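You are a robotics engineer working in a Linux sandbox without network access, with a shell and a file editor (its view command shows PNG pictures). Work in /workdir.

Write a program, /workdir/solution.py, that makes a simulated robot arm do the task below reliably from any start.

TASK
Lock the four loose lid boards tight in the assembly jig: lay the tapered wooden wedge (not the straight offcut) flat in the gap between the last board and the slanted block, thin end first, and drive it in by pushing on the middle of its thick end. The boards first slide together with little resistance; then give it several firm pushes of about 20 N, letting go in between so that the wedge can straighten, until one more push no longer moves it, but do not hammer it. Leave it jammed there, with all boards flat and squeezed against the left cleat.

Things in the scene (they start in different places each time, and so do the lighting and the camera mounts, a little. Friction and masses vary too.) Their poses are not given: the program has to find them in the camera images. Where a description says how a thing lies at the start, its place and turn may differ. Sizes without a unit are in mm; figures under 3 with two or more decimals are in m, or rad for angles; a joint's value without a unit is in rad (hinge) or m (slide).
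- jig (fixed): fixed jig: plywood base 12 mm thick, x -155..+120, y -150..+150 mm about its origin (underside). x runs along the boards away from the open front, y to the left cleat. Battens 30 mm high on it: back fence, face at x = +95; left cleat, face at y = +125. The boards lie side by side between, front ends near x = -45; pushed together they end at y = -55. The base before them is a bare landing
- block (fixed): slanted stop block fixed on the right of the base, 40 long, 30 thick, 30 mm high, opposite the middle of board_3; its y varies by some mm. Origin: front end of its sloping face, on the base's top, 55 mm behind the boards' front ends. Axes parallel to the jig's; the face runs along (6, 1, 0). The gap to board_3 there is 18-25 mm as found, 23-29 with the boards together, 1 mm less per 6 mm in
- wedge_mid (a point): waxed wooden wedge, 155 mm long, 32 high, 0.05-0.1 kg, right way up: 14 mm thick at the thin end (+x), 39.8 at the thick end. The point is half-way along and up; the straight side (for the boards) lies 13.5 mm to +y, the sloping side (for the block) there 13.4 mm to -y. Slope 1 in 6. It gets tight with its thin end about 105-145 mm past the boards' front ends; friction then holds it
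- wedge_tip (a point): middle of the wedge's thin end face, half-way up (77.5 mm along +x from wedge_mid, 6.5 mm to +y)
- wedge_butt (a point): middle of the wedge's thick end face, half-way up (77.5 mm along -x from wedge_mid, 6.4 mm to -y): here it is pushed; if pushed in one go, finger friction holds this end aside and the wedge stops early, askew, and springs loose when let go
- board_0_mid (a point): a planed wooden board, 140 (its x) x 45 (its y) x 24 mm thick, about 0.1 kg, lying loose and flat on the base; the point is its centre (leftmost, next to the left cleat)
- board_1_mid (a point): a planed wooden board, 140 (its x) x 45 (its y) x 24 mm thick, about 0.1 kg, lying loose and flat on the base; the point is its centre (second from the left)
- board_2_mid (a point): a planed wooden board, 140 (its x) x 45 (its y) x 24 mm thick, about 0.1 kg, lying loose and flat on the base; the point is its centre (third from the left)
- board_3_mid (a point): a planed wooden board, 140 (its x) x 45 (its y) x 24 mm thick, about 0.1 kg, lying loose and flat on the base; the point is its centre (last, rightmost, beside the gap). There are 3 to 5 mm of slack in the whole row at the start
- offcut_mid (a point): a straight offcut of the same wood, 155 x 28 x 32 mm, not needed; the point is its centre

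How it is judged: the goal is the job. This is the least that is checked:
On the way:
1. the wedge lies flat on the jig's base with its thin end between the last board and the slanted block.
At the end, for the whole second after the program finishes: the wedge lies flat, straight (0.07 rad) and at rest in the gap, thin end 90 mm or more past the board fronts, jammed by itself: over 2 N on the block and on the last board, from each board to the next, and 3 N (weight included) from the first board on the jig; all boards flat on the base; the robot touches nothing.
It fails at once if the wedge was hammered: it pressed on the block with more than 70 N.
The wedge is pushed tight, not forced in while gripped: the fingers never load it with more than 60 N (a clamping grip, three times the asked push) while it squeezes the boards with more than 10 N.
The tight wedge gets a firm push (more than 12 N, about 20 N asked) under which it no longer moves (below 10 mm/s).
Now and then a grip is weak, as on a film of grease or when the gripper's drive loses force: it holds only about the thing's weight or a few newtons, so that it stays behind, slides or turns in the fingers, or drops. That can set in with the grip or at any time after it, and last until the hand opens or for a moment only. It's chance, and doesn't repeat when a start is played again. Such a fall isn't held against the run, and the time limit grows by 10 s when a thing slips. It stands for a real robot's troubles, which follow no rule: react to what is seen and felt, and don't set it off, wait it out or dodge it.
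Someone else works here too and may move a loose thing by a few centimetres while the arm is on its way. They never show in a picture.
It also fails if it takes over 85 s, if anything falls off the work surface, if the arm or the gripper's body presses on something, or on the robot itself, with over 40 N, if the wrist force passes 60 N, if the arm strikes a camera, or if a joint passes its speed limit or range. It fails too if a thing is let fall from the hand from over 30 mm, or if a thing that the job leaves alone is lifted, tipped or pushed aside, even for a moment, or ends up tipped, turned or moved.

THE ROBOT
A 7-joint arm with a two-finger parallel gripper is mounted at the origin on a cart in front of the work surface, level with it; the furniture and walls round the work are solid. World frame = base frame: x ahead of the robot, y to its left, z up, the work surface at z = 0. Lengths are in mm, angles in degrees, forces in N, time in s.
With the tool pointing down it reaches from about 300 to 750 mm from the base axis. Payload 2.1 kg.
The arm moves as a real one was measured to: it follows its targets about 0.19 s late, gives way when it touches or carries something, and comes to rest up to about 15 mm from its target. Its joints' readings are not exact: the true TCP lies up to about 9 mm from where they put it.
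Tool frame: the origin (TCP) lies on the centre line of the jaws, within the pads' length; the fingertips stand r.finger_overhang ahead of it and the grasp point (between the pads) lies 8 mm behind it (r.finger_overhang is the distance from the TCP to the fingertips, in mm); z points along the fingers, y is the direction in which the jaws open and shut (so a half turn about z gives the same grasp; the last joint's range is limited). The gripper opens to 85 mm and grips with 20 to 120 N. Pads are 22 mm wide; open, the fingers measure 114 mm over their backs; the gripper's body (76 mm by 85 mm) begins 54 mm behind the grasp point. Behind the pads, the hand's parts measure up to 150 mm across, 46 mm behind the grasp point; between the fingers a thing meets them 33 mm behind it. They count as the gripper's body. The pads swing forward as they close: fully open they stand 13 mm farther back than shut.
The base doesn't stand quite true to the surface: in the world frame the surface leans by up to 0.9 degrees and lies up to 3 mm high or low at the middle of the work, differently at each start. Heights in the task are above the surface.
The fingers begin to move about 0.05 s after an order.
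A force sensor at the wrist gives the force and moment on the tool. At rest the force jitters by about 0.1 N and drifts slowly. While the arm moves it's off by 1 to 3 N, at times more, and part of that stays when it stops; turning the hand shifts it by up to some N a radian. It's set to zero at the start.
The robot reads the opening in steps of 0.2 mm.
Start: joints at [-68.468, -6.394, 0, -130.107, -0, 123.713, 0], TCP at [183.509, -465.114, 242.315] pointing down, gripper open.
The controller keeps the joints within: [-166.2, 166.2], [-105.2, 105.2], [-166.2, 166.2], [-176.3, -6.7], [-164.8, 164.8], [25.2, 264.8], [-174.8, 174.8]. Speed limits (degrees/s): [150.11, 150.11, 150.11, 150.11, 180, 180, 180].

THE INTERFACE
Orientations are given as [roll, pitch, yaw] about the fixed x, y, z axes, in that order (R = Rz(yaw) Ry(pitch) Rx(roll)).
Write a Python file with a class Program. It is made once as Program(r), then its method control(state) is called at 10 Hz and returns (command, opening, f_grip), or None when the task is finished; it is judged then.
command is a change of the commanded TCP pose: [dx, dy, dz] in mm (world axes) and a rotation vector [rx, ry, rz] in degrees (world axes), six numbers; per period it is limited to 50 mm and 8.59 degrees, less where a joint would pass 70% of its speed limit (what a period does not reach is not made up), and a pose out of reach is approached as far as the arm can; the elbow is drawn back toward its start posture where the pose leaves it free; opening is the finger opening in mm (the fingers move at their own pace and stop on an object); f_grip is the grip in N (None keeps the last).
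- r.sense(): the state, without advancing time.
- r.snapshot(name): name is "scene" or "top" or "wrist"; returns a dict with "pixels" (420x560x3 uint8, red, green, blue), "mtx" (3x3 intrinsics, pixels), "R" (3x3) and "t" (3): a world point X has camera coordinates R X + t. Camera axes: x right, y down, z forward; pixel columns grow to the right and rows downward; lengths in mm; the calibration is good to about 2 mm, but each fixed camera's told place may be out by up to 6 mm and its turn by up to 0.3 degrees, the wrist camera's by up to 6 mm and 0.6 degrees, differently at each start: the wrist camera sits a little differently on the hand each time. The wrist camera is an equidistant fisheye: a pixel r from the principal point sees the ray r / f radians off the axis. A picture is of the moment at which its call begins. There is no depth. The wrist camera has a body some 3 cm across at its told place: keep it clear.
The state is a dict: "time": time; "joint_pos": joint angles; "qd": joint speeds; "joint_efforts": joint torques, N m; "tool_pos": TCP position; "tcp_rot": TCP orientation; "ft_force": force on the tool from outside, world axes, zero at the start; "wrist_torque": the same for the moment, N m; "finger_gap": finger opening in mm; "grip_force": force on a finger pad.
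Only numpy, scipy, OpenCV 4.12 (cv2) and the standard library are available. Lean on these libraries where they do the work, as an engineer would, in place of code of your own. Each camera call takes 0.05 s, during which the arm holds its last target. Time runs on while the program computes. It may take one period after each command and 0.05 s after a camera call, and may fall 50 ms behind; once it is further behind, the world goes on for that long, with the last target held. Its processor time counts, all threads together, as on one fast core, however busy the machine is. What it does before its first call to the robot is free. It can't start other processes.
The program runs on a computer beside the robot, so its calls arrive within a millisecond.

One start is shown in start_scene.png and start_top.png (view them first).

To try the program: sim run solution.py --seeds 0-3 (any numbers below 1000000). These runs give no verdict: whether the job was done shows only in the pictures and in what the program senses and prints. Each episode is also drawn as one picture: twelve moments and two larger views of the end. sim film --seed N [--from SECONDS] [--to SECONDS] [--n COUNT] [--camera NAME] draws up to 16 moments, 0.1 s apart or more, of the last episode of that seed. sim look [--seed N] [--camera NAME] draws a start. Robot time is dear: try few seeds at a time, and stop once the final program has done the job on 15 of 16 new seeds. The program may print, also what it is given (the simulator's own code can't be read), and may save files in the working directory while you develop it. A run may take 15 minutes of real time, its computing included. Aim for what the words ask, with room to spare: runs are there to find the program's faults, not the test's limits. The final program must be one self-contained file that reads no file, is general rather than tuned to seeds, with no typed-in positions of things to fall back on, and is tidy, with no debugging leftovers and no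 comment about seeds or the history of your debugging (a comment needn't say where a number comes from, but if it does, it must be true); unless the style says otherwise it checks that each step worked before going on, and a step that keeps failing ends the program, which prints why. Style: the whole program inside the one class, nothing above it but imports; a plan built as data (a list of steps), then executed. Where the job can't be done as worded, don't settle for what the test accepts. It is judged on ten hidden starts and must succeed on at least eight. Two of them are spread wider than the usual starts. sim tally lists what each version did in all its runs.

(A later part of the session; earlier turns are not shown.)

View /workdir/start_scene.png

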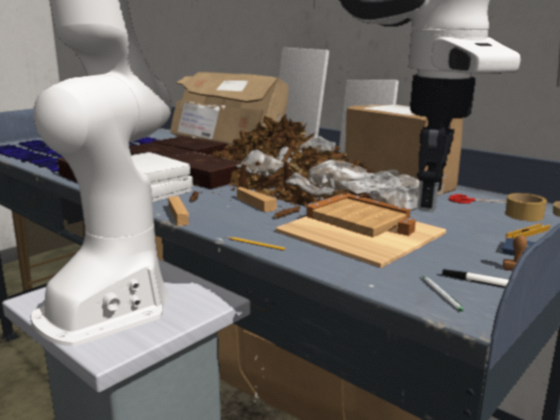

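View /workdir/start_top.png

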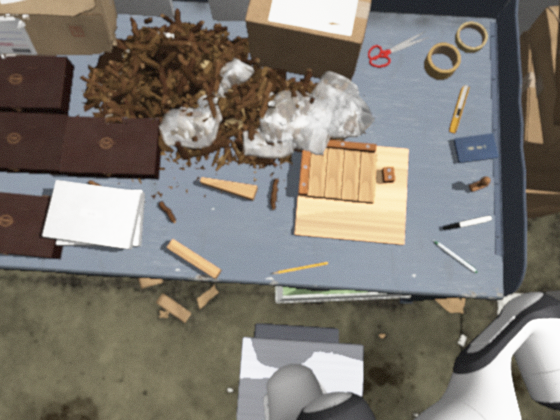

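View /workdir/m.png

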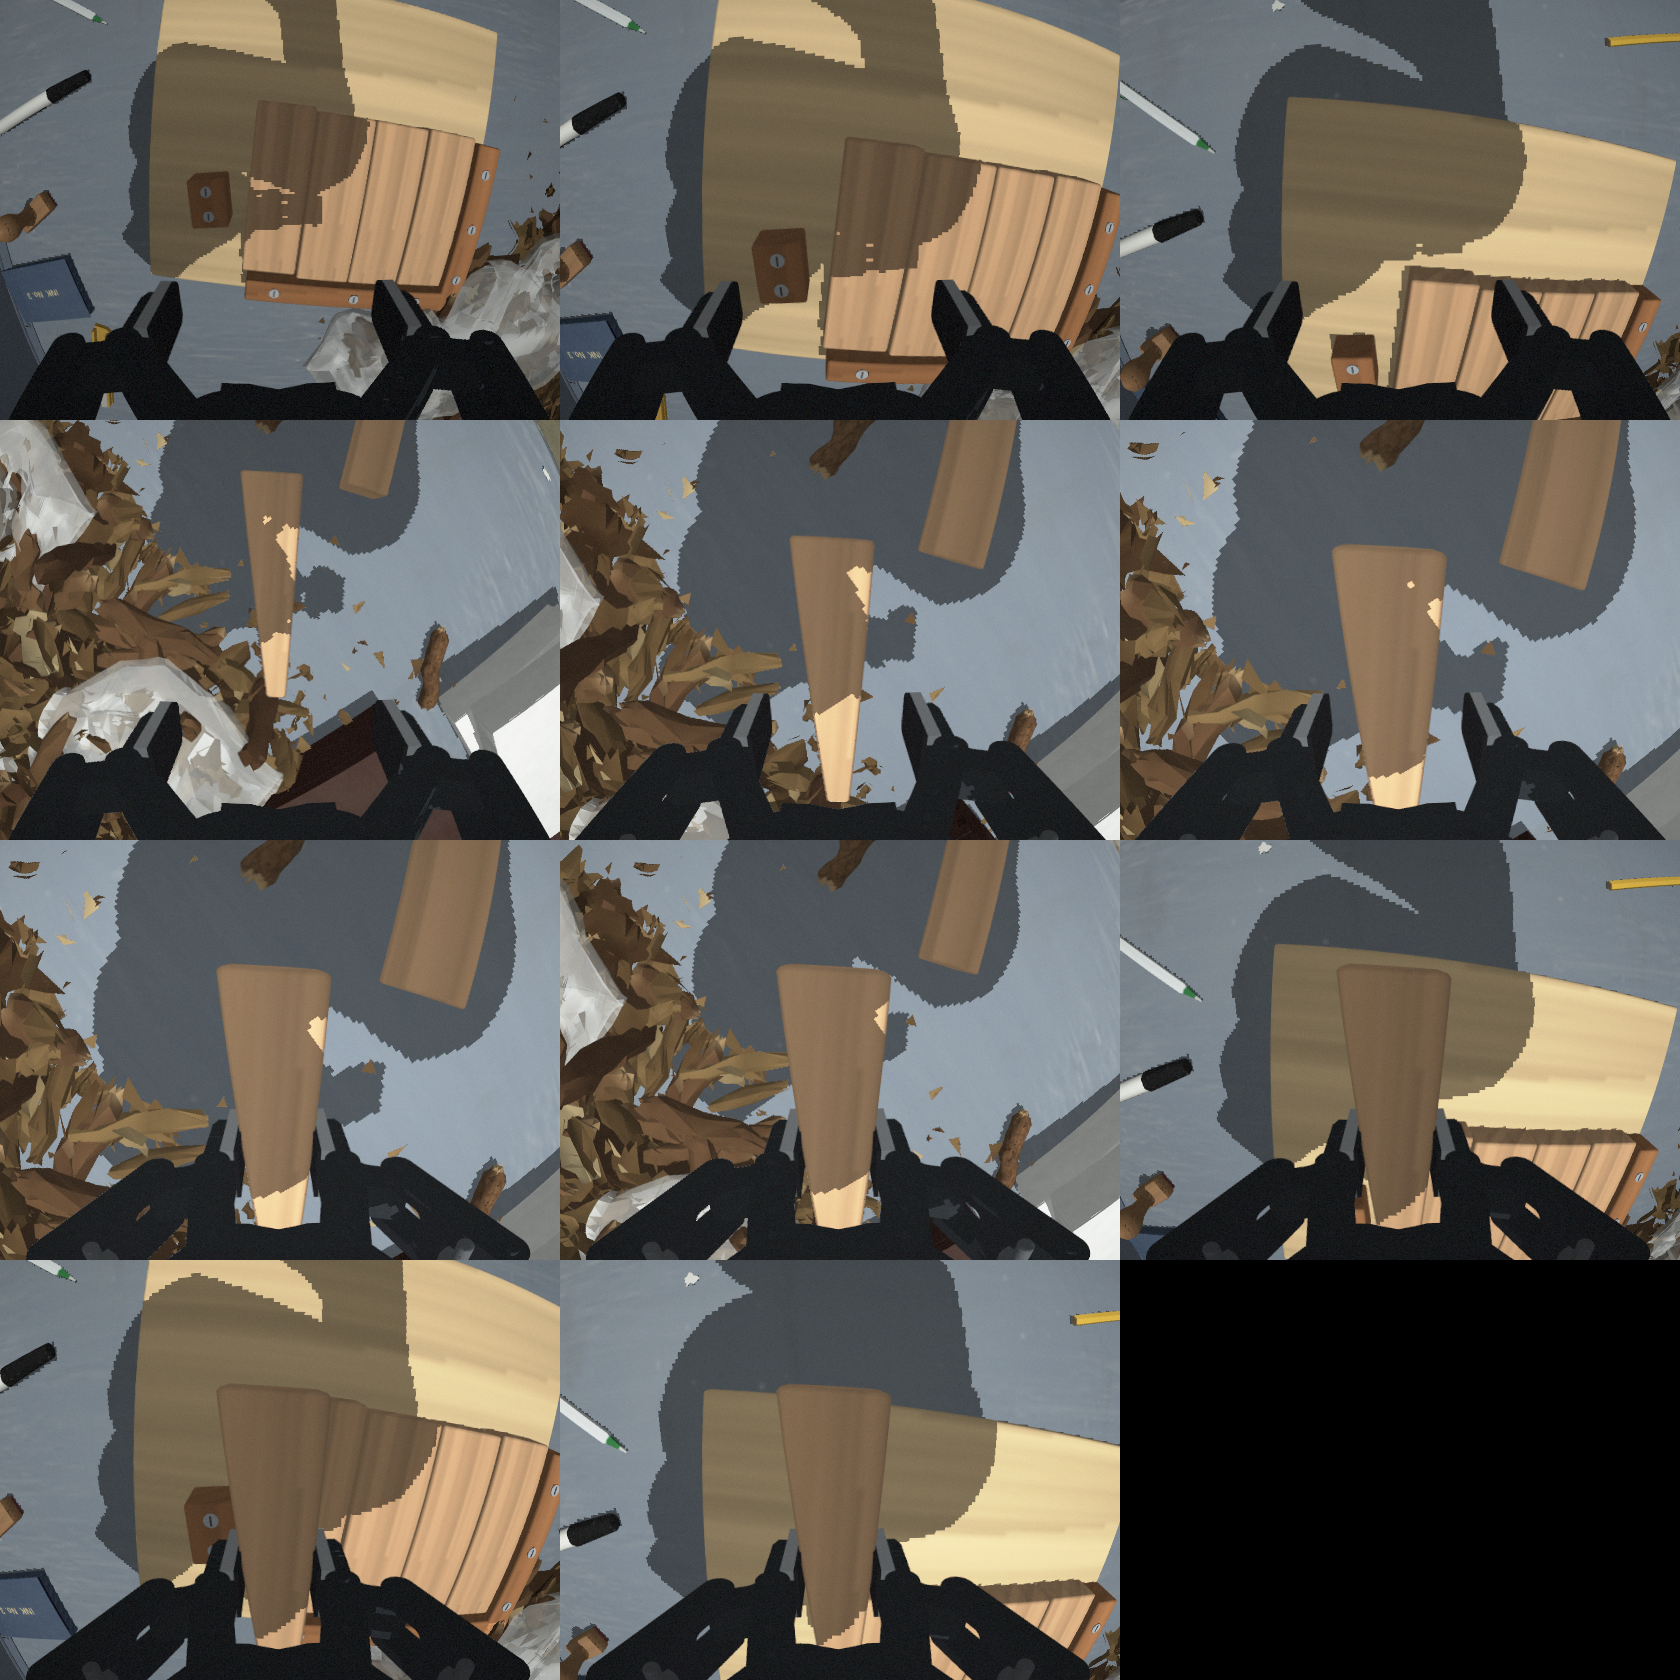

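```bash
cd /workdir; cat > part_head.py <<'E'
from types import SimpleNamespace

import cv2
import numpy as np
from scipy.ndimage import map_coordinates, maximum_filter
from scipy.optimize import least_squares
from scipy.spatial.transform import Rotation


class Program:
    """Locks the lid boards in the jig with the wedge.

    Units are mm, degrees, N and s. A frame is a 4x4 matrix; a hand pose is
    [x, y, z, roll, pitch, yaw] with the yaw not wrapped. The wedge's frame is
    under wedge_mid, on its bottom face; the jig's is on its underside.
    """

    # Outlines, counter-clockwise, each in the frame of its thing.
    WEDGE = np.array([[77.5, 13.5], [-77.5, 13.5], [-77.5, -26.3], [77.5, -0.5]])
    OFFCUT = np.array([[77.5, 14.0], [-77.5, 14.0], [-77.5, -14.0], [77.5, -14.0]])
    BASE = np.array([[120.0, 150.0], [-155.0, 150.0], [-155.0, -150.0], [120.0, -150.0]])
    BLOCK = np.array([[39.5, 6.6], [0.0, 0.0], [4.9, -29.6], [44.4, -23.0]])
    WEDGE_HEIGHT, BASE_HEIGHT, BLOCK_HEIGHT, BOARD_HEIGHT = 32.0, 12.0, 30.0, 24.0
    BOARD_FRONT, BOARD_SIDE, BLOCK_FRONT = -45.0, -55.0, 10.0
    BLOCK_GAP = 26.0            # usual gap between the block and the tight boards

E
cat > part_vision.py <<'E'
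    # ---------------------------------------------------------------- geometry

    @staticmethod
    def frame(x=0.0, y=0.0, z=0.0, roll=0.0, pitch=0.0, yaw=0.0):
        T = np.eye(4)
        T[:3, :3] = Rotation.from_euler("xyz", [roll, pitch, yaw], degrees=True).as_matrix()
        T[:3, 3] = x, y, z
        return T

    @staticmethod
    def pose(T):
        return np.r_[T[:3, 3], Rotation.from_matrix(T[:3, :3]).as_euler("xyz", degrees=True)]

    @staticmethod
    def place(T, points):
        return np.asarray(points, float) @ T[:3, :3].T + T[:3, 3]

    @staticmethod
    def wrap(angle):
        return (angle + 180.0) % 360.0 - 180.0

    def seen_from(self, A, B):
        """The pose of frame B in frame A."""
        return self.pose(np.linalg.inv(A) @ B)

    # ------------------------------------------------------------------ vision

    def look(self, name):
        """Takes a picture; the wrist camera's pose gets the mount correction."""
        state = self.r.sense()
        shot = self.r.snapshot(name)
        hand = self.frame(*state["tool_pos"], *state["tcp_rot"])
        camera = np.eye(4)
        camera[:3, :3], camera[:3, 3] = shot["R"], shot["t"]
        pixels = cv2.GaussianBlur(shot["pixels"].astype(np.float32), (0, 0), 0.7)
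        hidden = np.zeros(pixels.shape[:2], np.uint8)
        if name == "wrist":
            camera = camera @ hand @ self.frame(*self.mount) @ np.linalg.inv(hand)
            fingers_from = int(0.6 * len(hidden))
            hidden[fingers_from:] = pixels[fingers_from:].max(2) < 40
            hidden = cv2.dilate(hidden, np.ones((13, 13), np.uint8))
        red, green, blue = cv2.split(np.log(pixels + 4.0))
        # Brightness counts for less than colour, since shadows change only brightness.
        tone = cv2.merge([red - blue, 1.5 * (red - green), 0.3 * green])
        return SimpleNamespace(pixels=pixels, tone=tone, hidden=hidden, camera=camera, hand=hand,
                               mtx=np.asarray(shot["mtx"]), fisheye=name == "wrist",
                               eye=np.linalg.inv(camera)[:3, 3])

    def project(self, view, points):
        p = self.place(view.camera, points)
        if view.fisheye:
            off_axis = np.hypot(p[..., :1], p[..., 1:2]) + 1e-9
            ray = p[..., :2] * np.arctan2(off_axis, p[..., 2:]) / off_axis
        else:
            ray = p[..., :2] / p[..., 2:]
        return ray * np.diag(view.mtx)[:2] + view.mtx[:2, 2]

    @staticmethod
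    def sample(image, uv, outside=0):
        flat = uv.reshape(len(uv), -1, 2).astype(np.float32)
        values = cv2.remap(image, flat, None, cv2.INTER_LINEAR, borderValue=(outside,) * 3)
        return values.reshape(uv.shape[:-1] + image.shape[2:])

    def find_mount(self, view, gap):
        """The wrist camera's mount error, from where the pads' dark faces appear."""
        tip = self.r.finger_overhang - 13.0
        rim = [(-11.0, tip - d, -1.0, 0.0) for d in range(4, 32, 3)]
        rim += [(x, tip, 0.0, 1.0) for x in range(-8, 9, 2)]
        rim += [(11.0, tip - d, 1.0, 0.0) for d in range(4, 20, 2)]
        points = np.array([[[x + side * dx, sign * gap / 2, z + side * dz] for side in (-1.5, 1.5)]
                           for x, z, dx, dz in rim for sign in (-1, 1)])
        light = np.minimum(view.pixels[..., 1], 60.0)
        best = np.zeros(3)
        for step, count in ((1.0, 8), (0.2, 6)):
            axis = step * np.arange(-count, count + 1)
            shifts = best + np.stack(np.meshgrid(axis, axis, axis), -1).reshape(-1, 3)
            uv = self.project(view, self.place(view.hand, points + shifts[:, None, None]))
            contrast = np.diff(self.sample(light, uv)).mean((1, 2))
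            best = shifts[contrast.argmax()]
        return best, contrast.max()

    def plan_view(self, view, centre, half, height, cell):
        """The picture laid out on a level plane: columns along x, rows along y."""
        axis = np.arange(-half, half + cell, cell)
        x, y = np.meshgrid(centre[0] + axis, centre[1] + axis)
        grid = np.dstack([x, y, np.full_like(x, height)])
        uv = self.project(view, grid)
        tone = self.sample(view.tone, uv)
        clear = cv2.erode(1 - self.sample(view.hidden, uv, outside=1), np.ones((3, 3), np.uint8))
        wood = np.clip((tone[..., 0] - 0.1) / 0.2, 0, 1)
        if not view.fisheye:
            red = self.sample(view.pixels, uv)[..., 0]
            wood *= np.clip((red / np.median(red[clear > 0]) - 0.85) / 0.3, 0, 1)
        dx, dy = (cv2.Sobel(tone, cv2.CV_32F, *d, scale=0.25) for d in ((1, 0), (0, 1)))
        strength = (dx * dx + dy * dy).sum(2) + 0.04 ** 2
        # Edge direction as a doubled angle, so that faint and strong edges count alike.
        layers = [(dx * dx - dy * dy).sum(2) / strength, 2 * (dx * dy).sum(2) / strength, wood - 0.5]
        layers = (np.dstack(layers) * clear[..., None]).astype(np.float32)
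        return SimpleNamespace(layers=layers, grid=grid, cell=cell)

    def match(self, plan, outline, yaws, surround, count):
        """The best distinct places of an outline in a plan view, as (score, frame).

        Edges along the outline and wood inside it score; wood round it counts
        against, with the weight `surround`.
        """
        half = int(np.linalg.norm(outline, axis=1).max() / plan.cell) + 5
        best = np.full(plan.layers.shape[:2], -np.inf, np.float32)
        best_yaw = np.zeros_like(best)
        padded = cv2.copyMakeBorder(plan.layers, half, half, half, half, cv2.BORDER_CONSTANT)
        for yaw in yaws:
            corners = outline @ self.frame(yaw=yaw)[:2, :2].T / plan.cell + half
            fixed = np.round(corners * 16).astype(np.int32)
            edges = np.zeros((2 * half + 1, 2 * half + 1, 2), np.float32)
            for a, b in zip(fixed, np.roll(fixed, -1, 0)):
                normal = 2 * np.arctan2(*(b - a)[::-1]) + np.pi
                cv2.line(edges, a, b, (np.cos(normal), np.sin(normal)), 1, cv2.LINE_8, 4)
            edges = cv2.GaussianBlur(edges / np.linalg.norm(edges, axis=2).sum(), (3, 3), 0.6)
            inside = cv2.fillConvexPoly(np.zeros(edges.shape[:2], np.float32), fixed, 1, cv2.LINE_8, 4)
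            ring = cv2.dilate(inside, np.ones((7, 7), np.uint8)) - inside
            region = inside / inside.sum() - surround * ring / ring.sum()
            score = cv2.matchTemplate(padded, np.dstack([edges, region]), cv2.TM_CCORR)
            best_yaw[score > best] = yaw
            best = np.maximum(best, score)
        rows, cols = np.nonzero(best == maximum_filter(best, int(24 / plan.cell)))
        order = np.argsort(-best[rows, cols])[:count]
        return [(best[i, j], self.frame(*plan.grid[i, j, :2], yaw=best_yaw[i, j]))
                for i, j in zip(rows[order], cols[order])]

    def silhouette(self, view, T, outline, height, piece):
        """Short pieces of a prism's visible border, and the side each belongs to."""
        eye = self.place(np.linalg.inv(T), view.eye)
        pieces, sides = [], []
        for side, (a, b) in enumerate(zip(outline, np.roll(outline, -1, 0))):
            faces_camera = (eye[:2] - a) @ [b[1] - a[1], a[0] - b[0]] > 0
            length = np.linalg.norm(b - a)
            cuts = np.linspace(2 / length, 1 - 2 / length, max(2, round(length / piece)) + 1)
            ends = np.c_[a + cuts[:, None] * (b - a), np.full(len(cuts), 0.0 if faces_camera else height)]
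            pieces += list(zip(ends[:-1], ends[1:]))
            sides += [side] * (len(cuts) - 1)
        return np.array(pieces), np.array(sides)

    def find_edges(self, view, ends, reach, least):
        """For each piece, the best edge within `reach` pixels to either side."""
        along = ends[:, 1] - ends[:, 0]
        normal = along[:, ::-1] * [1, -1] / np.linalg.norm(along, axis=1, keepdims=True)
        offsets = np.arange(-reach - 1.5, reach + 1.6, 0.5)
        uv = (ends[:, 0, None, None] + np.linspace(0, 1, 9)[:, None, None] * along[:, None, None]
              + offsets[:, None] * normal[:, None, None])
        profile = self.sample(view.tone, uv).mean(1)
        blocked = self.sample(view.hidden, uv, outside=1).max(1) > 0
        blocked = maximum_filter(blocked, (1, 7))[:, 3:-3]
        step = np.linalg.norm(profile[:, 4:] - profile[:, :-4], axis=2)
        before, here, after = step[:, :-2], step[:, 1:-1], step[:, 2:]
        offsets = offsets[3:-3]
        peak = (here >= before) & (here > after) & (here > least) & ~blocked
        merit = peak * np.sqrt(here) * np.exp(-0.5 * (offsets / reach) ** 2)
        pick = np.arange(len(ends)), merit.argmax(1)
        fine = 0.25 * (after - before)[pick] / np.maximum((2 * here - before - after)[pick], 1e-6)
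        shift = offsets[pick[1]] + np.clip(fine, -0.5, 0.5)
        return SimpleNamespace(at=ends.mean(1) + shift[:, None] * normal, normal=normal, shift=shift,
                               found=peak[pick], visible=~blocked[:, len(offsets) // 2])

    def fit(self, view, T, outline, height, spread, reach, least=0.015, piece=10.0):
        """Fits a prism's frame to the edges in a picture, starting from T.

        `spread` says how far each pose value may be off. The result holds the
        frame and, for each side, the share of its visible pieces on an edge.
        """
        spread, x, fitted = np.asarray(spread, float), np.zeros(6), T
        for pixels in (reach, reach / 2, reach / 4, 2.5, 2.0):
            pixels = max(2.0, round(pixels))
            pieces, _ = self.silhouette(view, fitted, outline, height, piece)
            edge = self.find_edges(view, self.project(view, self.place(fitted, pieces)), pixels, least)
            middles, at, normal = (a[edge.found] for a in (pieces.mean(1), edge.at, edge.normal))

            def misfit(x):
                uv = self.project(view, self.place(T @ self.frame(*(x * spread)), middles))
                miss = ((uv - at) * normal).sum(1)
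                return np.r_[2 * miss / np.hypot(1, miss / (0.5 * pixels)), x]

            x = least_squares(misfit, x, method="lm", xtol=1e-2, ftol=1e-2, max_nfev=35).x
            fitted = T @ self.frame(*(x * spread))
        pieces, sides = self.silhouette(view, fitted, outline, height, piece)
        edge = self.find_edges(view, self.project(view, self.place(fitted, pieces)), 2.0, least)
        good = edge.found & (np.abs(edge.shift) < 1.3)
        seen = np.bincount(sides, edge.visible)
        return SimpleNamespace(frame=fitted, share=np.bincount(sides, good) / np.maximum(seen, 1),
                               seen=seen, support=good.sum() / max(seen.sum(), 1))

E
cat > off1.py <<'E'
import pickle,glob,numpy as np,cv2,time
np.set_printoptions(precision=2,suppress=True,linewidth=200)
cv2.setNumThreads(1)
exec(open('part_head.py').read()+open('part_vision.py').read())
class R:
    finger_overhang=11.
    def sense(s):return s.st
    def snapshot(s,n):return s.c
P=Program();P.r=R();P.mount=np.zeros(3)
def view(st,c,n):
    P.r.st=st;P.r.c=c;return P.look(n)
def draw(im,v,T,o,h,col,k=1):
    pc,_=P.silhouette(v,T,o,h,10);uv=P.project(v,P.place(T,pc))
    for a,b in uv: cv2.line(im,np.int32(((a+.5)*k-.5)*16),np.int32((((a+b)/2+.5)*k-.5)*16),col,1,cv2.LINE_AA,4)
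if __name__=='__main__':
  D=[pickle.load(open(f,'rb')) for f in sorted(glob.glob('d/p0*'))]
  M=[];ims=[]
  for d in D:
    P.mount=np.zeros(3);t=time.time()
    m,c=P.find_mount(view(d['st'],d['wrist'],'wrist'),d['st']['finger_gap']);M.append(m);t1=time.time()
    v=view(d['st'],d['top'],'top')
    s,J=P.match(P.plan_view(v,(520,0),450,12,5.),P.BASE,range(-40,41,4),1,1)[0]
    f=P.fit(v,J,P.BASE,12,[10,10,2,.3,.3,3],4,.1,25);t2=time.time()
    pl=P.plan_view(v,(520,150),400,24,3.)
    W=P.match(pl,P.WEDGE,range(0,360,4),1,3);t3=time.time()
    O=P.match(pl,P.OFFCUT,range(0,180,4),1,3)
    print(m,round(c,1),'jig',round(s,2),P.pose(f.frame)[[0,1,5]],round(f.support,2),[round(float(w[0]),2) for w in W],[round(float(w[0]),2) for w in O],np.array([t1-t,t2-t1,t3-t2]))
    im=cv2.resize(d['top']['pixels'][...,::-1],None,fx=1.5,fy=1.5)
    draw(im,v,f.frame,P.BASE,12,(0,0,255),1.5);draw(im,v,W[0][1],P.WEDGE,32,(255,0,0),1.5);ims.append(im[170:430,210:690])
  print(np.mean(M,0),np.std(M,0),np.linalg.norm(M,axis=1))
  cv2.imwrite('m.png',np.vstack([np.hstack(ims[i:i+4]) for i in range(0,20,4)]))
E
OMP_NUM_THREADS=1 python3 off1.py
```

View /workdir/m.png

```text
[ 2.8 -0.6 -3.8] 32.4 jig 1.66 [ 580.82 -151.87   -7.43] 0.78 [1.65, 1.52, 1.21] [1.81, 1.45, 1.17] [0.14 0.16 0.8 ]
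[ 4.2  0.6 -0.6] 36.7 jig 1.71 [ 542.68 -162.85   -6.28] 0.83 [1.75, 1.54, 1.07] [1.77, 1.6, 1.19] [0.1  0.16 0.77]
[ 2.4  5.2 -2.8] 27.5 jig 1.71 [ 563.51 -122.86    6.62] 0.93 [1.71, 1.54, 1.15] [1.74, 1.57, 1.2] [0.1  0.17 0.83]
[-0.6  1.2 -4.2] 30.0 jig 1.63 [ 618.49 -226.98    1.18] 0.78 [1.8, 1.49, 1.0] [1.66, 1.54, 1.06] [0.11 0.17 0.83]
[-1.   1.2  3. ] 29.6 jig 1.54 [ 551.6  -164.71   -6.74] 0.87 [1.52, 1.36, 1.07] [1.71, 1.23, 1.22] [0.1  0.16 0.75]
[-4.2  0.   1. ] 35.6 jig 1.54 [581.36 -93.06  -3.53] 0.83 [1.8, 1.47, 1.03] [1.72, 1.5, 1.14] [0.09 0.15 0.77]
[ 0.  -0.4 -5.8] 37.4 jig 1.65 [ 552.86 -144.71   -1.7 ] 0.83 [1.76, 1.53, 1.11] [1.71, 1.5, 1.25] [0.11 0.17 0.84]
[-0.2  3.  -3. ] 35.2 jig 1.54 [580.23 -81.79  -4.02] 0.78 [1.81, 1.47, 1.23] [1.75, 1.58, 1.15] [0.13 0.16 0.76]
[ 1.4  3.4 -2.8] 36.0 jig 1.68 [ 556.63 -128.26    4.14] 0.89 [1.78, 1.52, 1.16] [1.76, 1.56, 1.26] [0.1  0.16 0.77]
[ 0.  -1.  -3.2] 22.9 jig 1.61 [559.09 -64.7    4.01] 0.89 [1.72, 1.61, 1.05] [1.79, 1.55, 1.21] [0.13 0.16 0.79]
[3.4 5.  0.8] 31.7 jig 1.62 [ 572.18 -144.5    -5.38] 0.8 [1.79, 1.49, 1.2] [1.72, 1.53, 1.19] [0.1  0.16 0.78]
[ 4.6 -0.2  0. ] 30.8 jig 1.71 [ 527.85 -131.4    -7.02] 0.83 [1.78, 1.52, 1.06] [1.74, 1.55, 1.22] [0.12 0.15 0.76]
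[-2.2  1.8 -5.4] 32.4 jig 1.54 [566.42 -73.34  -4.98] 0.83 [1.78, 1.56, 1.08] [1.8, 1.51, 1.15] [0.09 0.15 0.75]
[ 0.  -1.6 -4.6] 21.9 jig 1.58 [589.12 -86.39  -3.62] 0.8 [1.79, 1.41, 1.02] [1.58, 1.4, 1.11] [0.12 0.15 0.77]
[ 2.6  0.  -2.8] 23.8 jig 1.61 [ 625.54 -224.43    5.48] 0.8 [1.8, 1.52, 1.05] [1.83, 1.54, 1.15] [0.1  0.16 0.78]
[-1.   6.8 -5.6] 23.8 jig 1.54 [579.23 -87.84  -6.85] 0.83 [1.76, 1.4, 1.03] [1.54, 1.48, 1.08] [0.12 0.16 0.77]
[ 3.   2.4 -5. ] 22.0 jig 1.59 [ 547.82 -125.41   -2.05] 0.83 [1.79, 1.54, 1.17] [1.78, 1.53, 1.24] [0.1  0.15 0.75]
[-3.4  2.4 -5.2] 34.7 jig 1.67 [ 541.57 -139.76   -2.42] 0.96 [1.76, 1.51, 1.05] [1.77, 1.6, 1.16] [0.09 0.15 0.76]
[ 3.   0.6 -5.6] 33.6 jig 1.59 [572.04 -98.33  -6.34] 0.8 [1.79, 1.56, 1.02] [1.84, 1.57, 1.11] [0.13 0.16 0.76]
[ 1.4  4.6 -1.8] 20.4 jig 1.49 [574.51 -70.74  -6.55] 0.8 [1.79, 1.44, 0.99] [1.66, 1.55, 1.11] [0.09 0.15 0.75]
[ 0.81  1.72 -2.87] [2.41 2.27 2.48] [4.76 4.28 6.37 4.41 3.38 4.32 5.81 4.25 4.62 3.35 6.1  4.6  6.1  4.87 3.82 8.87 6.31 6.66 6.38 5.13]
```

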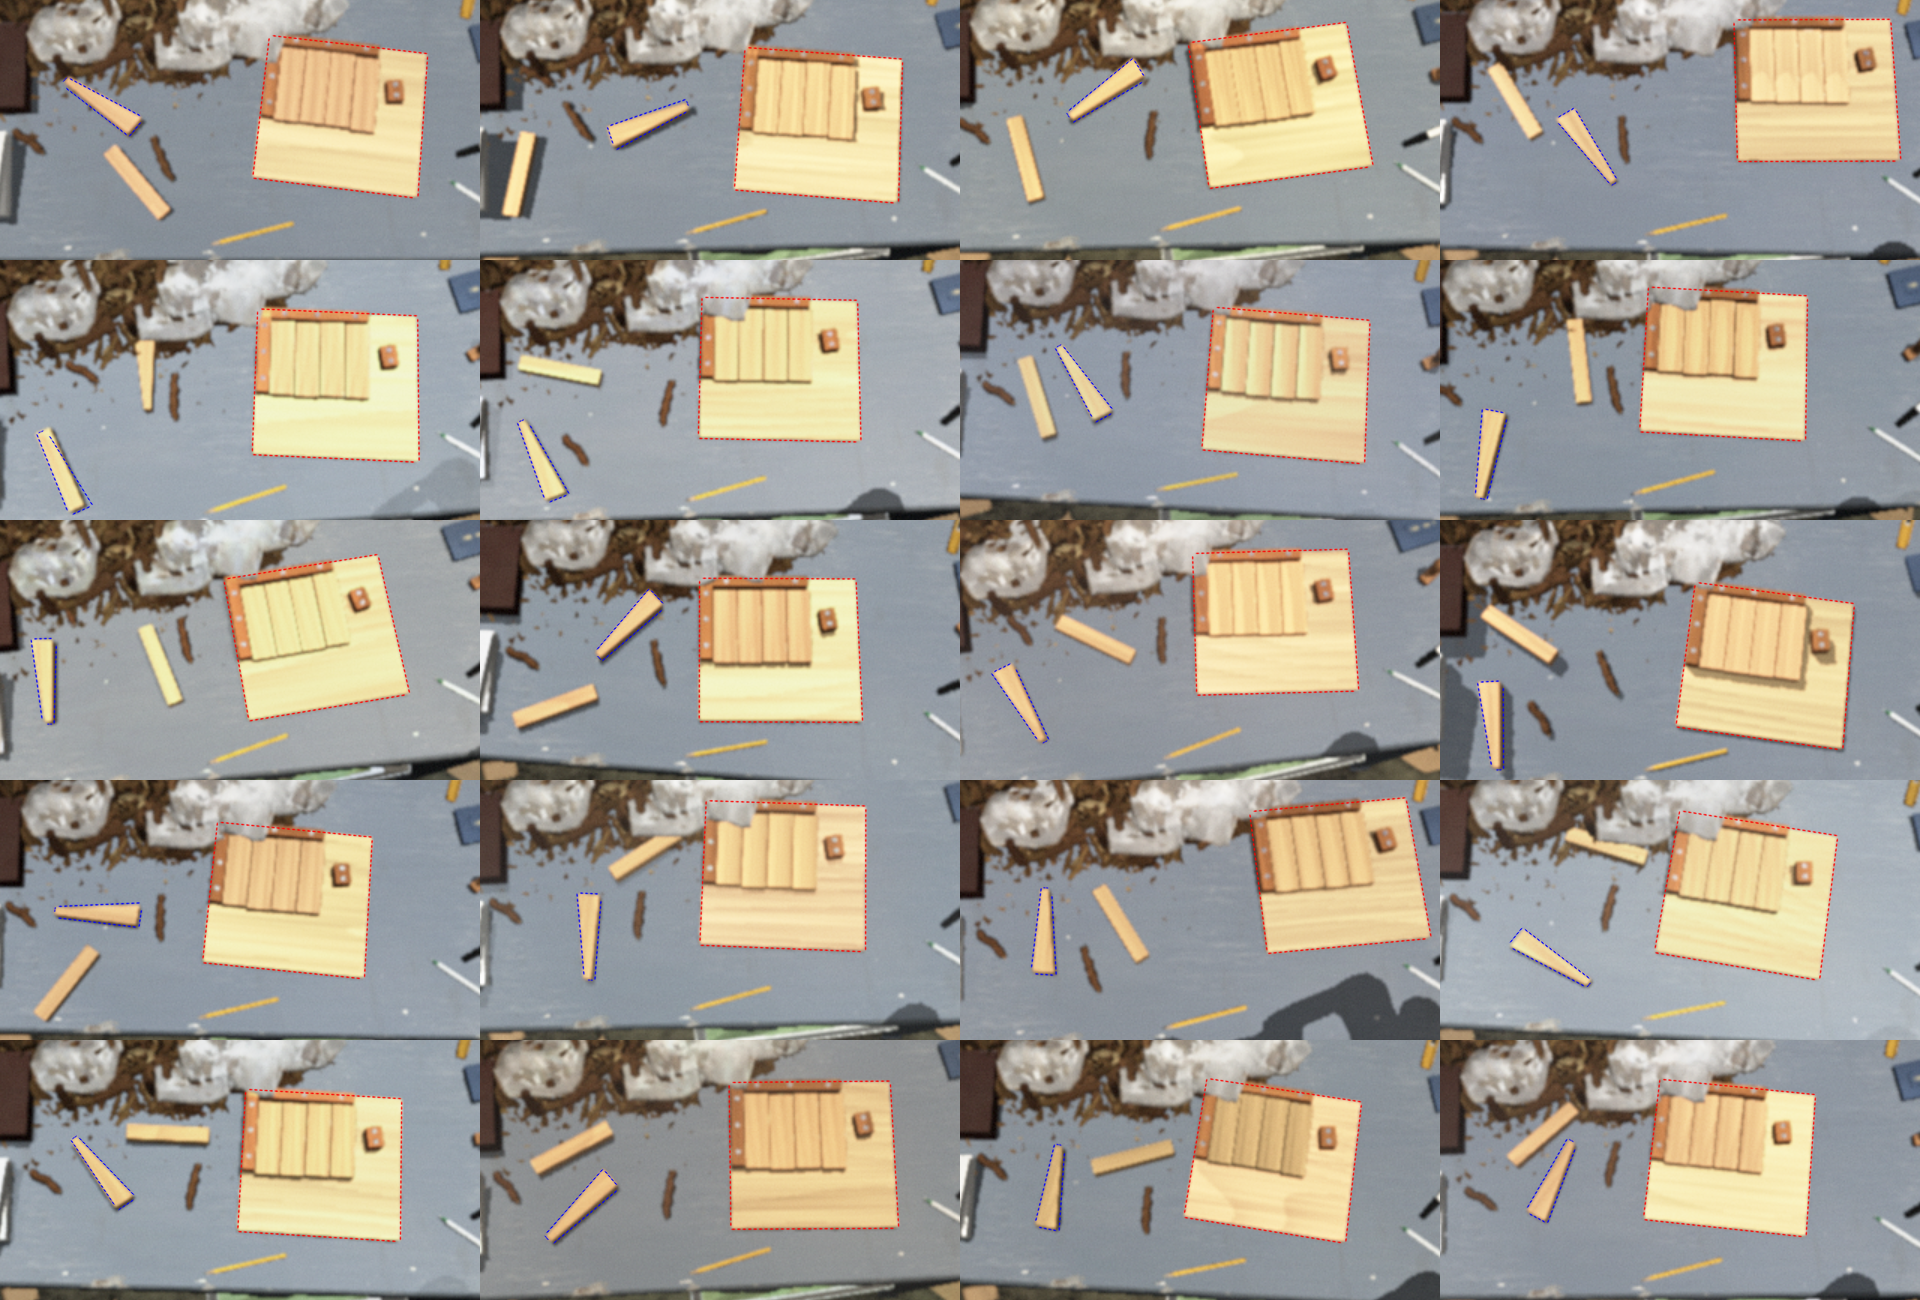

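```bash
cd /workdir; cat > off2.py <<'E'
from off1 import *
log,sh=pickle.load(open(sorted(glob.glob('d/p1*'))[-1],'rb'))
d=pickle.load(open(sorted(glob.glob('d/p0*'))[0],'rb'))
for st,c in [(d['st'],d['wrist'])]+sh[:4]:
    P.mount=np.zeros(3);print(P.find_mount(view(st,c,'wrist'),st['finger_gap']))
P.mount=P.find_mount(view(d['st'],d['wrist'],'wrist'),d['st']['finger_gap'])[0]
J=P.frame(580.8,-151.9,0,0,0,-7.4);ims=[]
for i,(st,c) in enumerate(sh):
    v=view(st,c,'wrist');im=cv2.resize(c['pixels'][...,::-1],None,fx=1.6,fy=1.6,interpolation=cv2.INTER_CUBIC);t=time.time()
    for sg in(-1,1):
        q=P.project(v,P.place(v.hand,[[-11,sg*42.55,-2],[11,sg*42.55,-2],[11,sg*42.55,-39],[-11,sg*42.55,-39]]))
        if i<4:cv2.polylines(im,[np.int32(((q+.5)*1.6-.5)*16)],True,(0,255,0),1,cv2.LINE_AA,4)
    if i<3 or i>7:
        f=P.fit(v,J,P.BASE,12,[8,8,8,1,1,2],24 if i==0 else 8,.15);print(i,'J',P.pose(f.frame),f.share,f.seen,time.time()-t)
        draw(im,v,f.frame,P.BASE,12,(0,0,255),1.6)
        if i<3:
            J=f.frame
            b=P.fit(v,J@P.frame(10,-81,12),P.BLOCK,30,[1,4,1,.1,.1,.5],8,.06);print('  B',P.seen_from(J,b.frame),b.share)
            draw(im,v,b.frame,P.BLOCK,30,(0,255,255),1.6)
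    if i==3:
        C=P.match(P.plan_view(v,(582,291),150,32,2.),P.WEDGE,range(0,360,3),.3,4);print([(c[0],P.pose(c[1])) for c in C],time.time()-t);W=C[0][1]
    if i>=3:
        if i>6: W=v.hand@G
        f=P.fit(v,W,P.WEDGE,32,[5,5,6,1,2,3],10);W=f.frame;print(i,'W',P.pose(W),P.seen_from(v.hand@P.frame(roll=180),W),f.share,f.seen,time.time()-t)
        if i==6:G=np.linalg.inv(v.hand)@W
        draw(im,v,W,P.WEDGE,32,(255,0,0),1.6)
    ims.append(im)
cv2.imwrite('m.png',np.vstack([np.hstack([ims[a],ims[b]]) for a,b in((0,1),(3,4),(6,10))]))
E
OMP_NUM_THREADS=1 python3 off2.py
```

View /workdir/m.png

```text
(array([ 2.8, -0.6, -3.8]), np.float32(32.44594))
(array([ 2.8, -0.6, -3.8]), np.float32(38.751152))
(array([ 2.6, -0.6, -3.4]), np.float32(40.723656))
(array([ 2.6, -0.6, -3.4]), np.float32(39.804787))
(array([ 2.8, -0.6, -4.2]), np.float32(26.807703))
0 J [ 584.73 -161.2     4.44    0.9    -4.31   -5.34] [0.21 0.64 0.96 0.69] [28. 11. 26. 16.] 0.024677515029907227
  B [  4.51 -80.43  10.94   0.    -0.01  -0.4 ] [1. 1. 0. 0.]
1 J [ 579.57 -160.15   -4.9    -1.03   -0.21   -6.78] [0.95 1.   1.   0.47] [22. 13. 19. 15.] 0.020712852478027344
  B [ 10.03 -79.19  10.64  -0.03  -0.     0.04] [1. 0. 1. 1.]
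2 J [ 579.24 -158.08   -3.21   -1.06   -0.48   -6.7 ] [1. 1. 1. 0.] [16. 30. 13.  0.] 0.01603555679321289
  B [ 10.83 -79.62  12.54  -0.    -0.     0.09] [1. 1. 0. 0.]
[(np.float32(1.3697307), array([588., 291.,   0.,   0.,   0.,  51.])), (np.float32(0.7333357), array([ 630.,  345.,    0.,    0.,    0., -135.])), (np.float32(0.67746127), array([660., 305.,   0.,   0.,   0., -84.])), (np.float32(0.6693237), array([680., 271.,   0.,   0.,   0., 117.]))] 0.6813991069793701
3 W [587.26 290.52   0.44  -0.06  -0.16  50.87] [ -36.61   -2.03 -126.54    0.55    0.45   -3.74] [1. 1. 1. 1.] [16.  4. 16.  2.] 0.6931443214416504
4 W [585.06 291.68  -0.18  -0.12  -0.16  51.02] [  4.99  -1.21 -63.76  -0.26  -1.07  -3.65] [1. 1. 1. 0.] [16.  4. 16.  0.] 0.01125025749206543
5 W [583.98 292.41  -0.2   -0.14  -0.06  51.09] [  7.45  -1.45 -20.87  -0.31  -0.93  -3.58] [1. 1. 1. 0.] [11.  4. 11.  0.] 0.012497186660766602
6 W [583.32 293.52   0.1   -0.16  -0.16  51.  ] [  7.41   0.04 -21.07  -0.28  -0.95  -3.67] [1. 1. 1. 0.] [6. 4. 7. 0.] 0.012833595275878906
7 W [592.   297.59  60.79  -0.86  -1.4   51.03] [  7.46   0.06 -21.36  -0.26  -0.87  -3.65] [1. 1. 1. 0.] [6. 4. 7. 0.] 0.010622501373291016
8 J [ 579.05 -158.23   -2.57   -1.01   -0.72   -6.7 ] [1. 1. 1. 0.] [19. 30. 15.  0.] 0.013407230377197266
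8 W [ 498.69 -214.95   65.56   -0.03    0.53   -4.15] [  7.56  -0.2  -22.74  -0.32   0.22  -3.95] [1. 1. 1. 0.] [6. 4. 7. 0.] 0.025943279266357422
9 J [ 579.59 -160.13   -3.81   -1.05   -0.44   -6.71] [0.95 1.   1.   0.  ] [20.  8. 22.  4.] 0.015561819076538086
9 W [ 593.32 -216.33   65.56   -0.19   -2.16   -3.3 ] [  7.5    0.19 -19.97  -0.27  -1.33  -3.63] [0.5 1.  1.  0. ] [6. 4. 7. 0.] 0.028475522994995117
10 J [ 579.07 -156.92   -3.38   -0.93   -0.28   -6.71] [0.5  0.79 1.   0.  ] [10. 28. 11.  0.] 0.01571202278137207
10 W [ 484.96 -217.17   39.27    0.33   -0.58   -4.29] [  7.42   0.05 -20.54  -0.27  -1.56  -3.64] [1. 1. 1. 0.] [6. 4. 7. 0.] 0.027573108673095703
```

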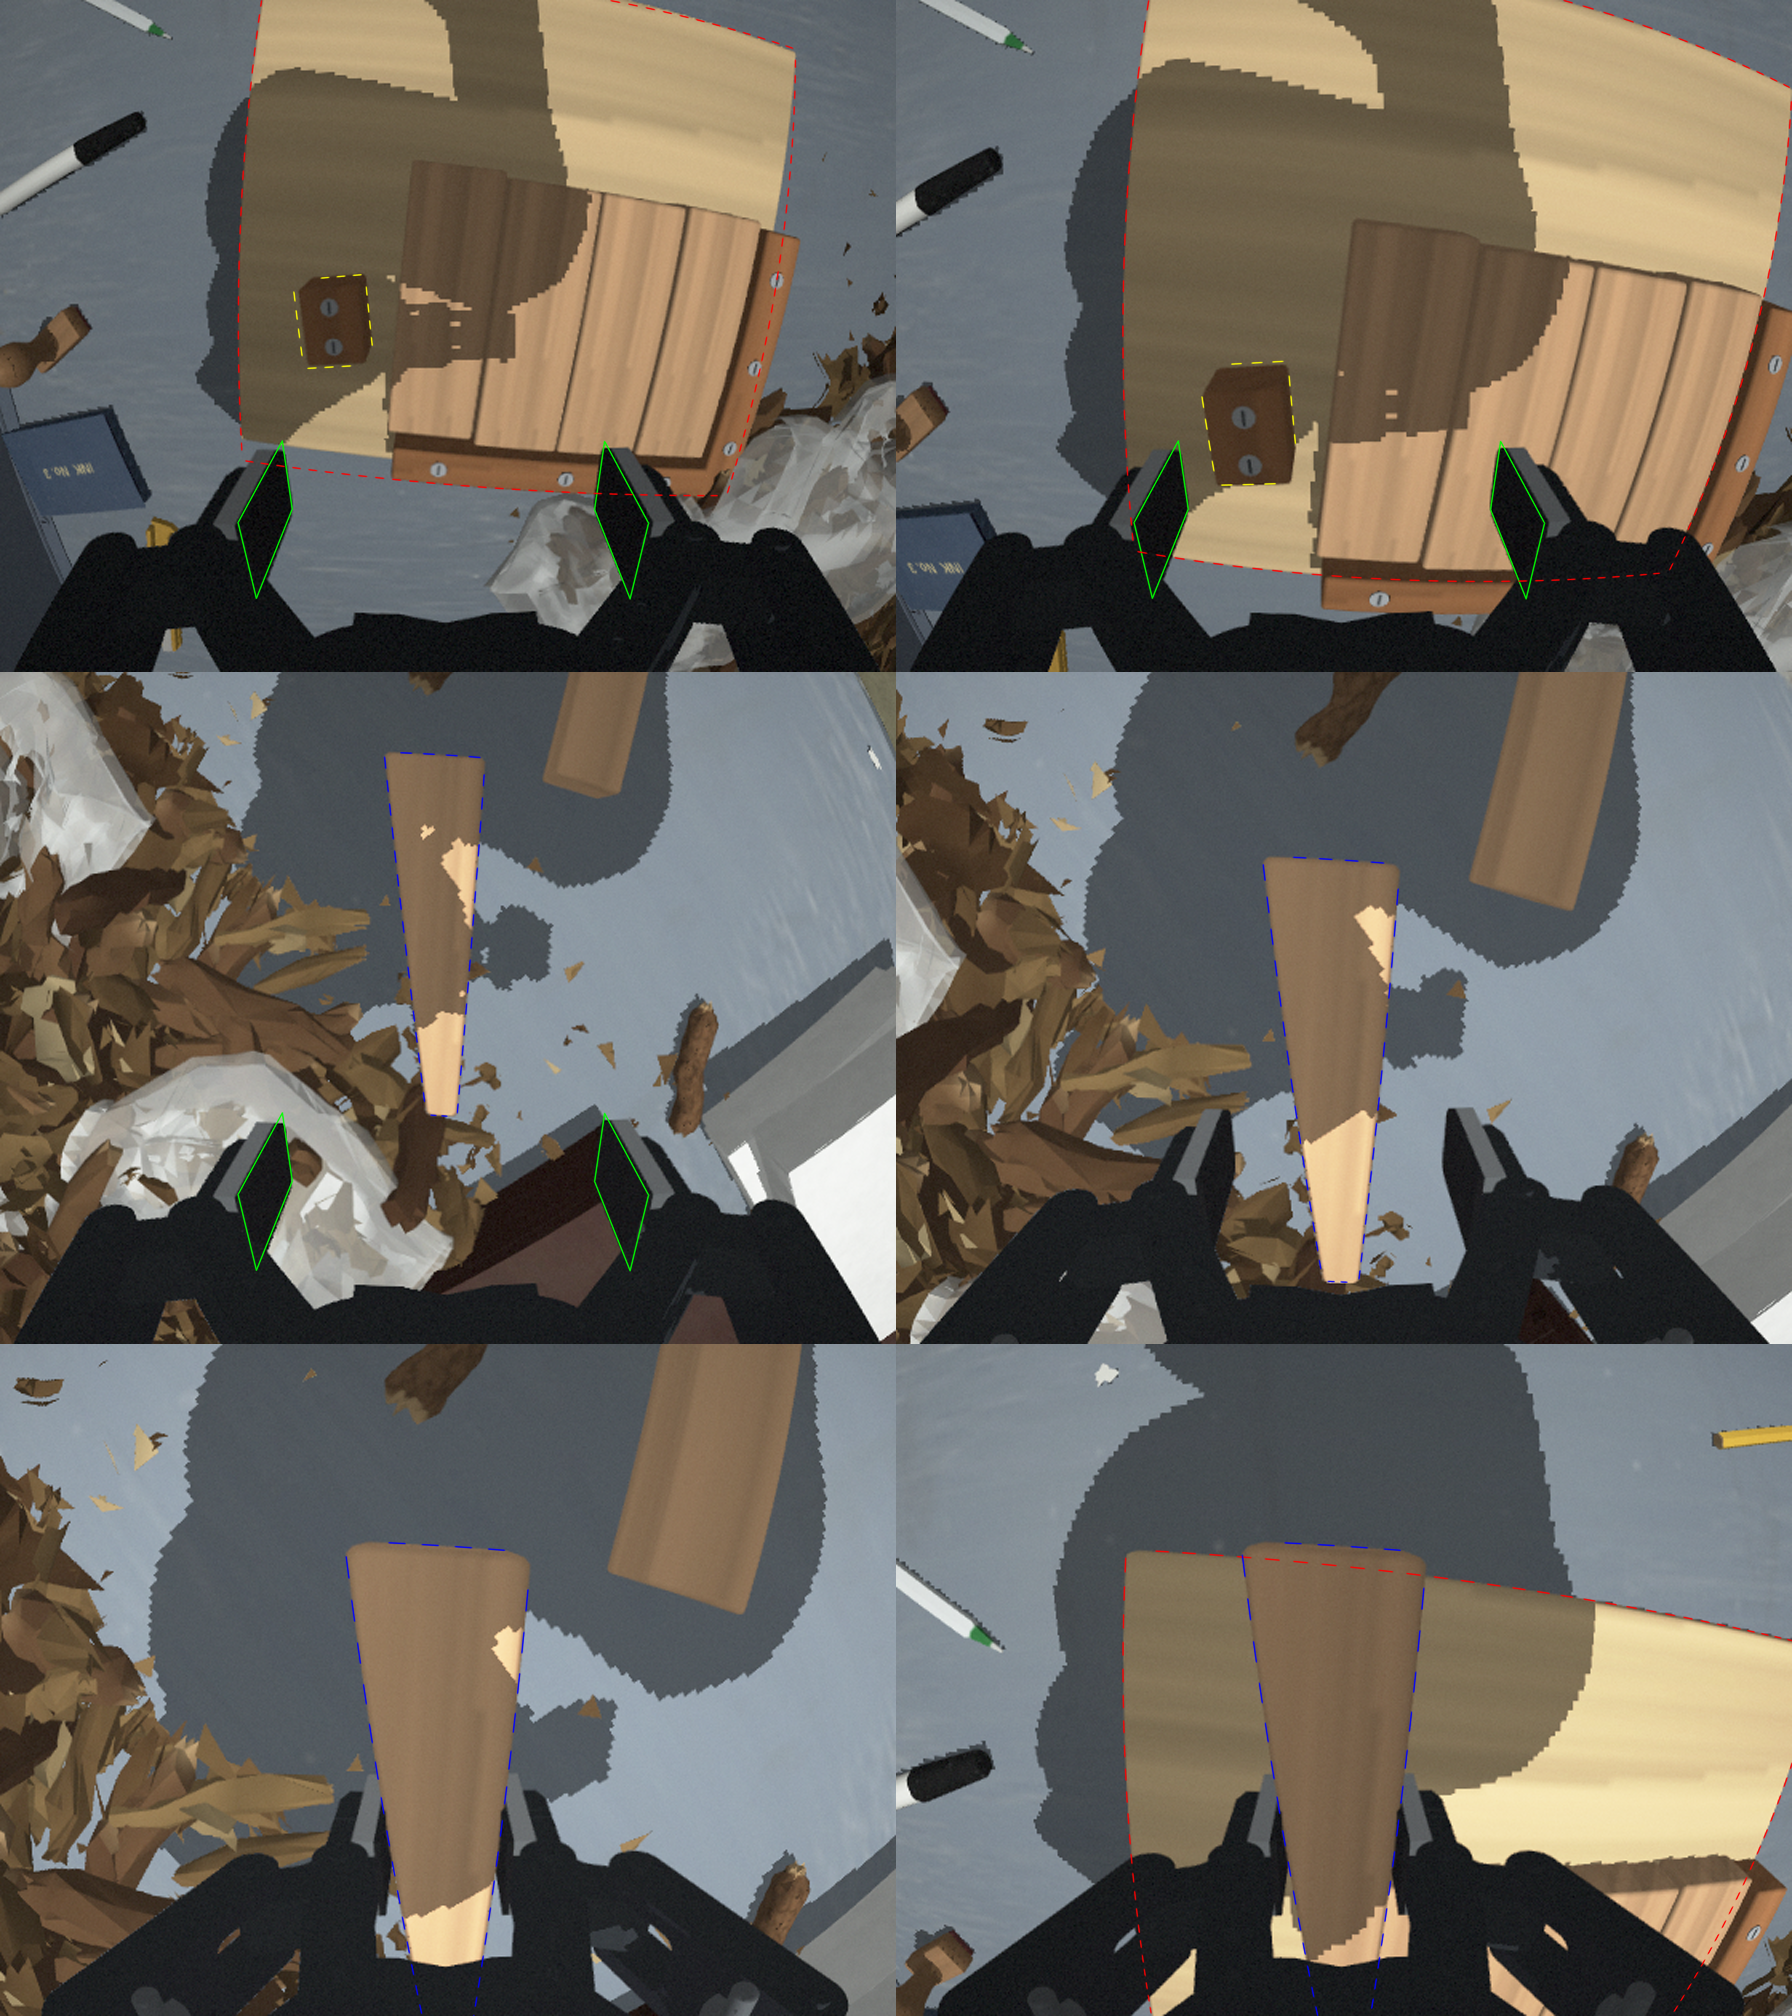

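```bash
cd /workdir; cat > off3.py <<'E'
from off1 import *
log,sh=pickle.load(open(sorted(glob.glob('d/p1*'))[-1],'rb'))
st,c=sh[2]
P.mount=np.zeros(3);P.mount=P.find_mount(view(st,c,'wrist'),st['finger_gap'])[0]
v=view(st,c,'wrist');k=8
im=cv2.resize((255*(c['pixels'][...,::-1]/255.)**.6).astype('u1'),None,fx=k,fy=k,interpolation=cv2.INTER_CUBIC)
for sg in(-1,1):
    q=P.project(v,P.place(v.hand,[[-11,sg*42.55,-2],[11,sg*42.55,-2],[11,sg*42.55,-39],[-11,sg*42.55,-39]]))
    cv2.polylines(im,[np.int32(((q+.5)*k-.5)*16)],True,(0,255,0),1,cv2.LINE_AA,4)
cv2.imwrite('m.png',np.hstack([im[265*k:380*k,110*k:200*k],im[265*k:380*k,355*k:445*k]]))
E
python3 off3.py
```

View /workdir/m.png

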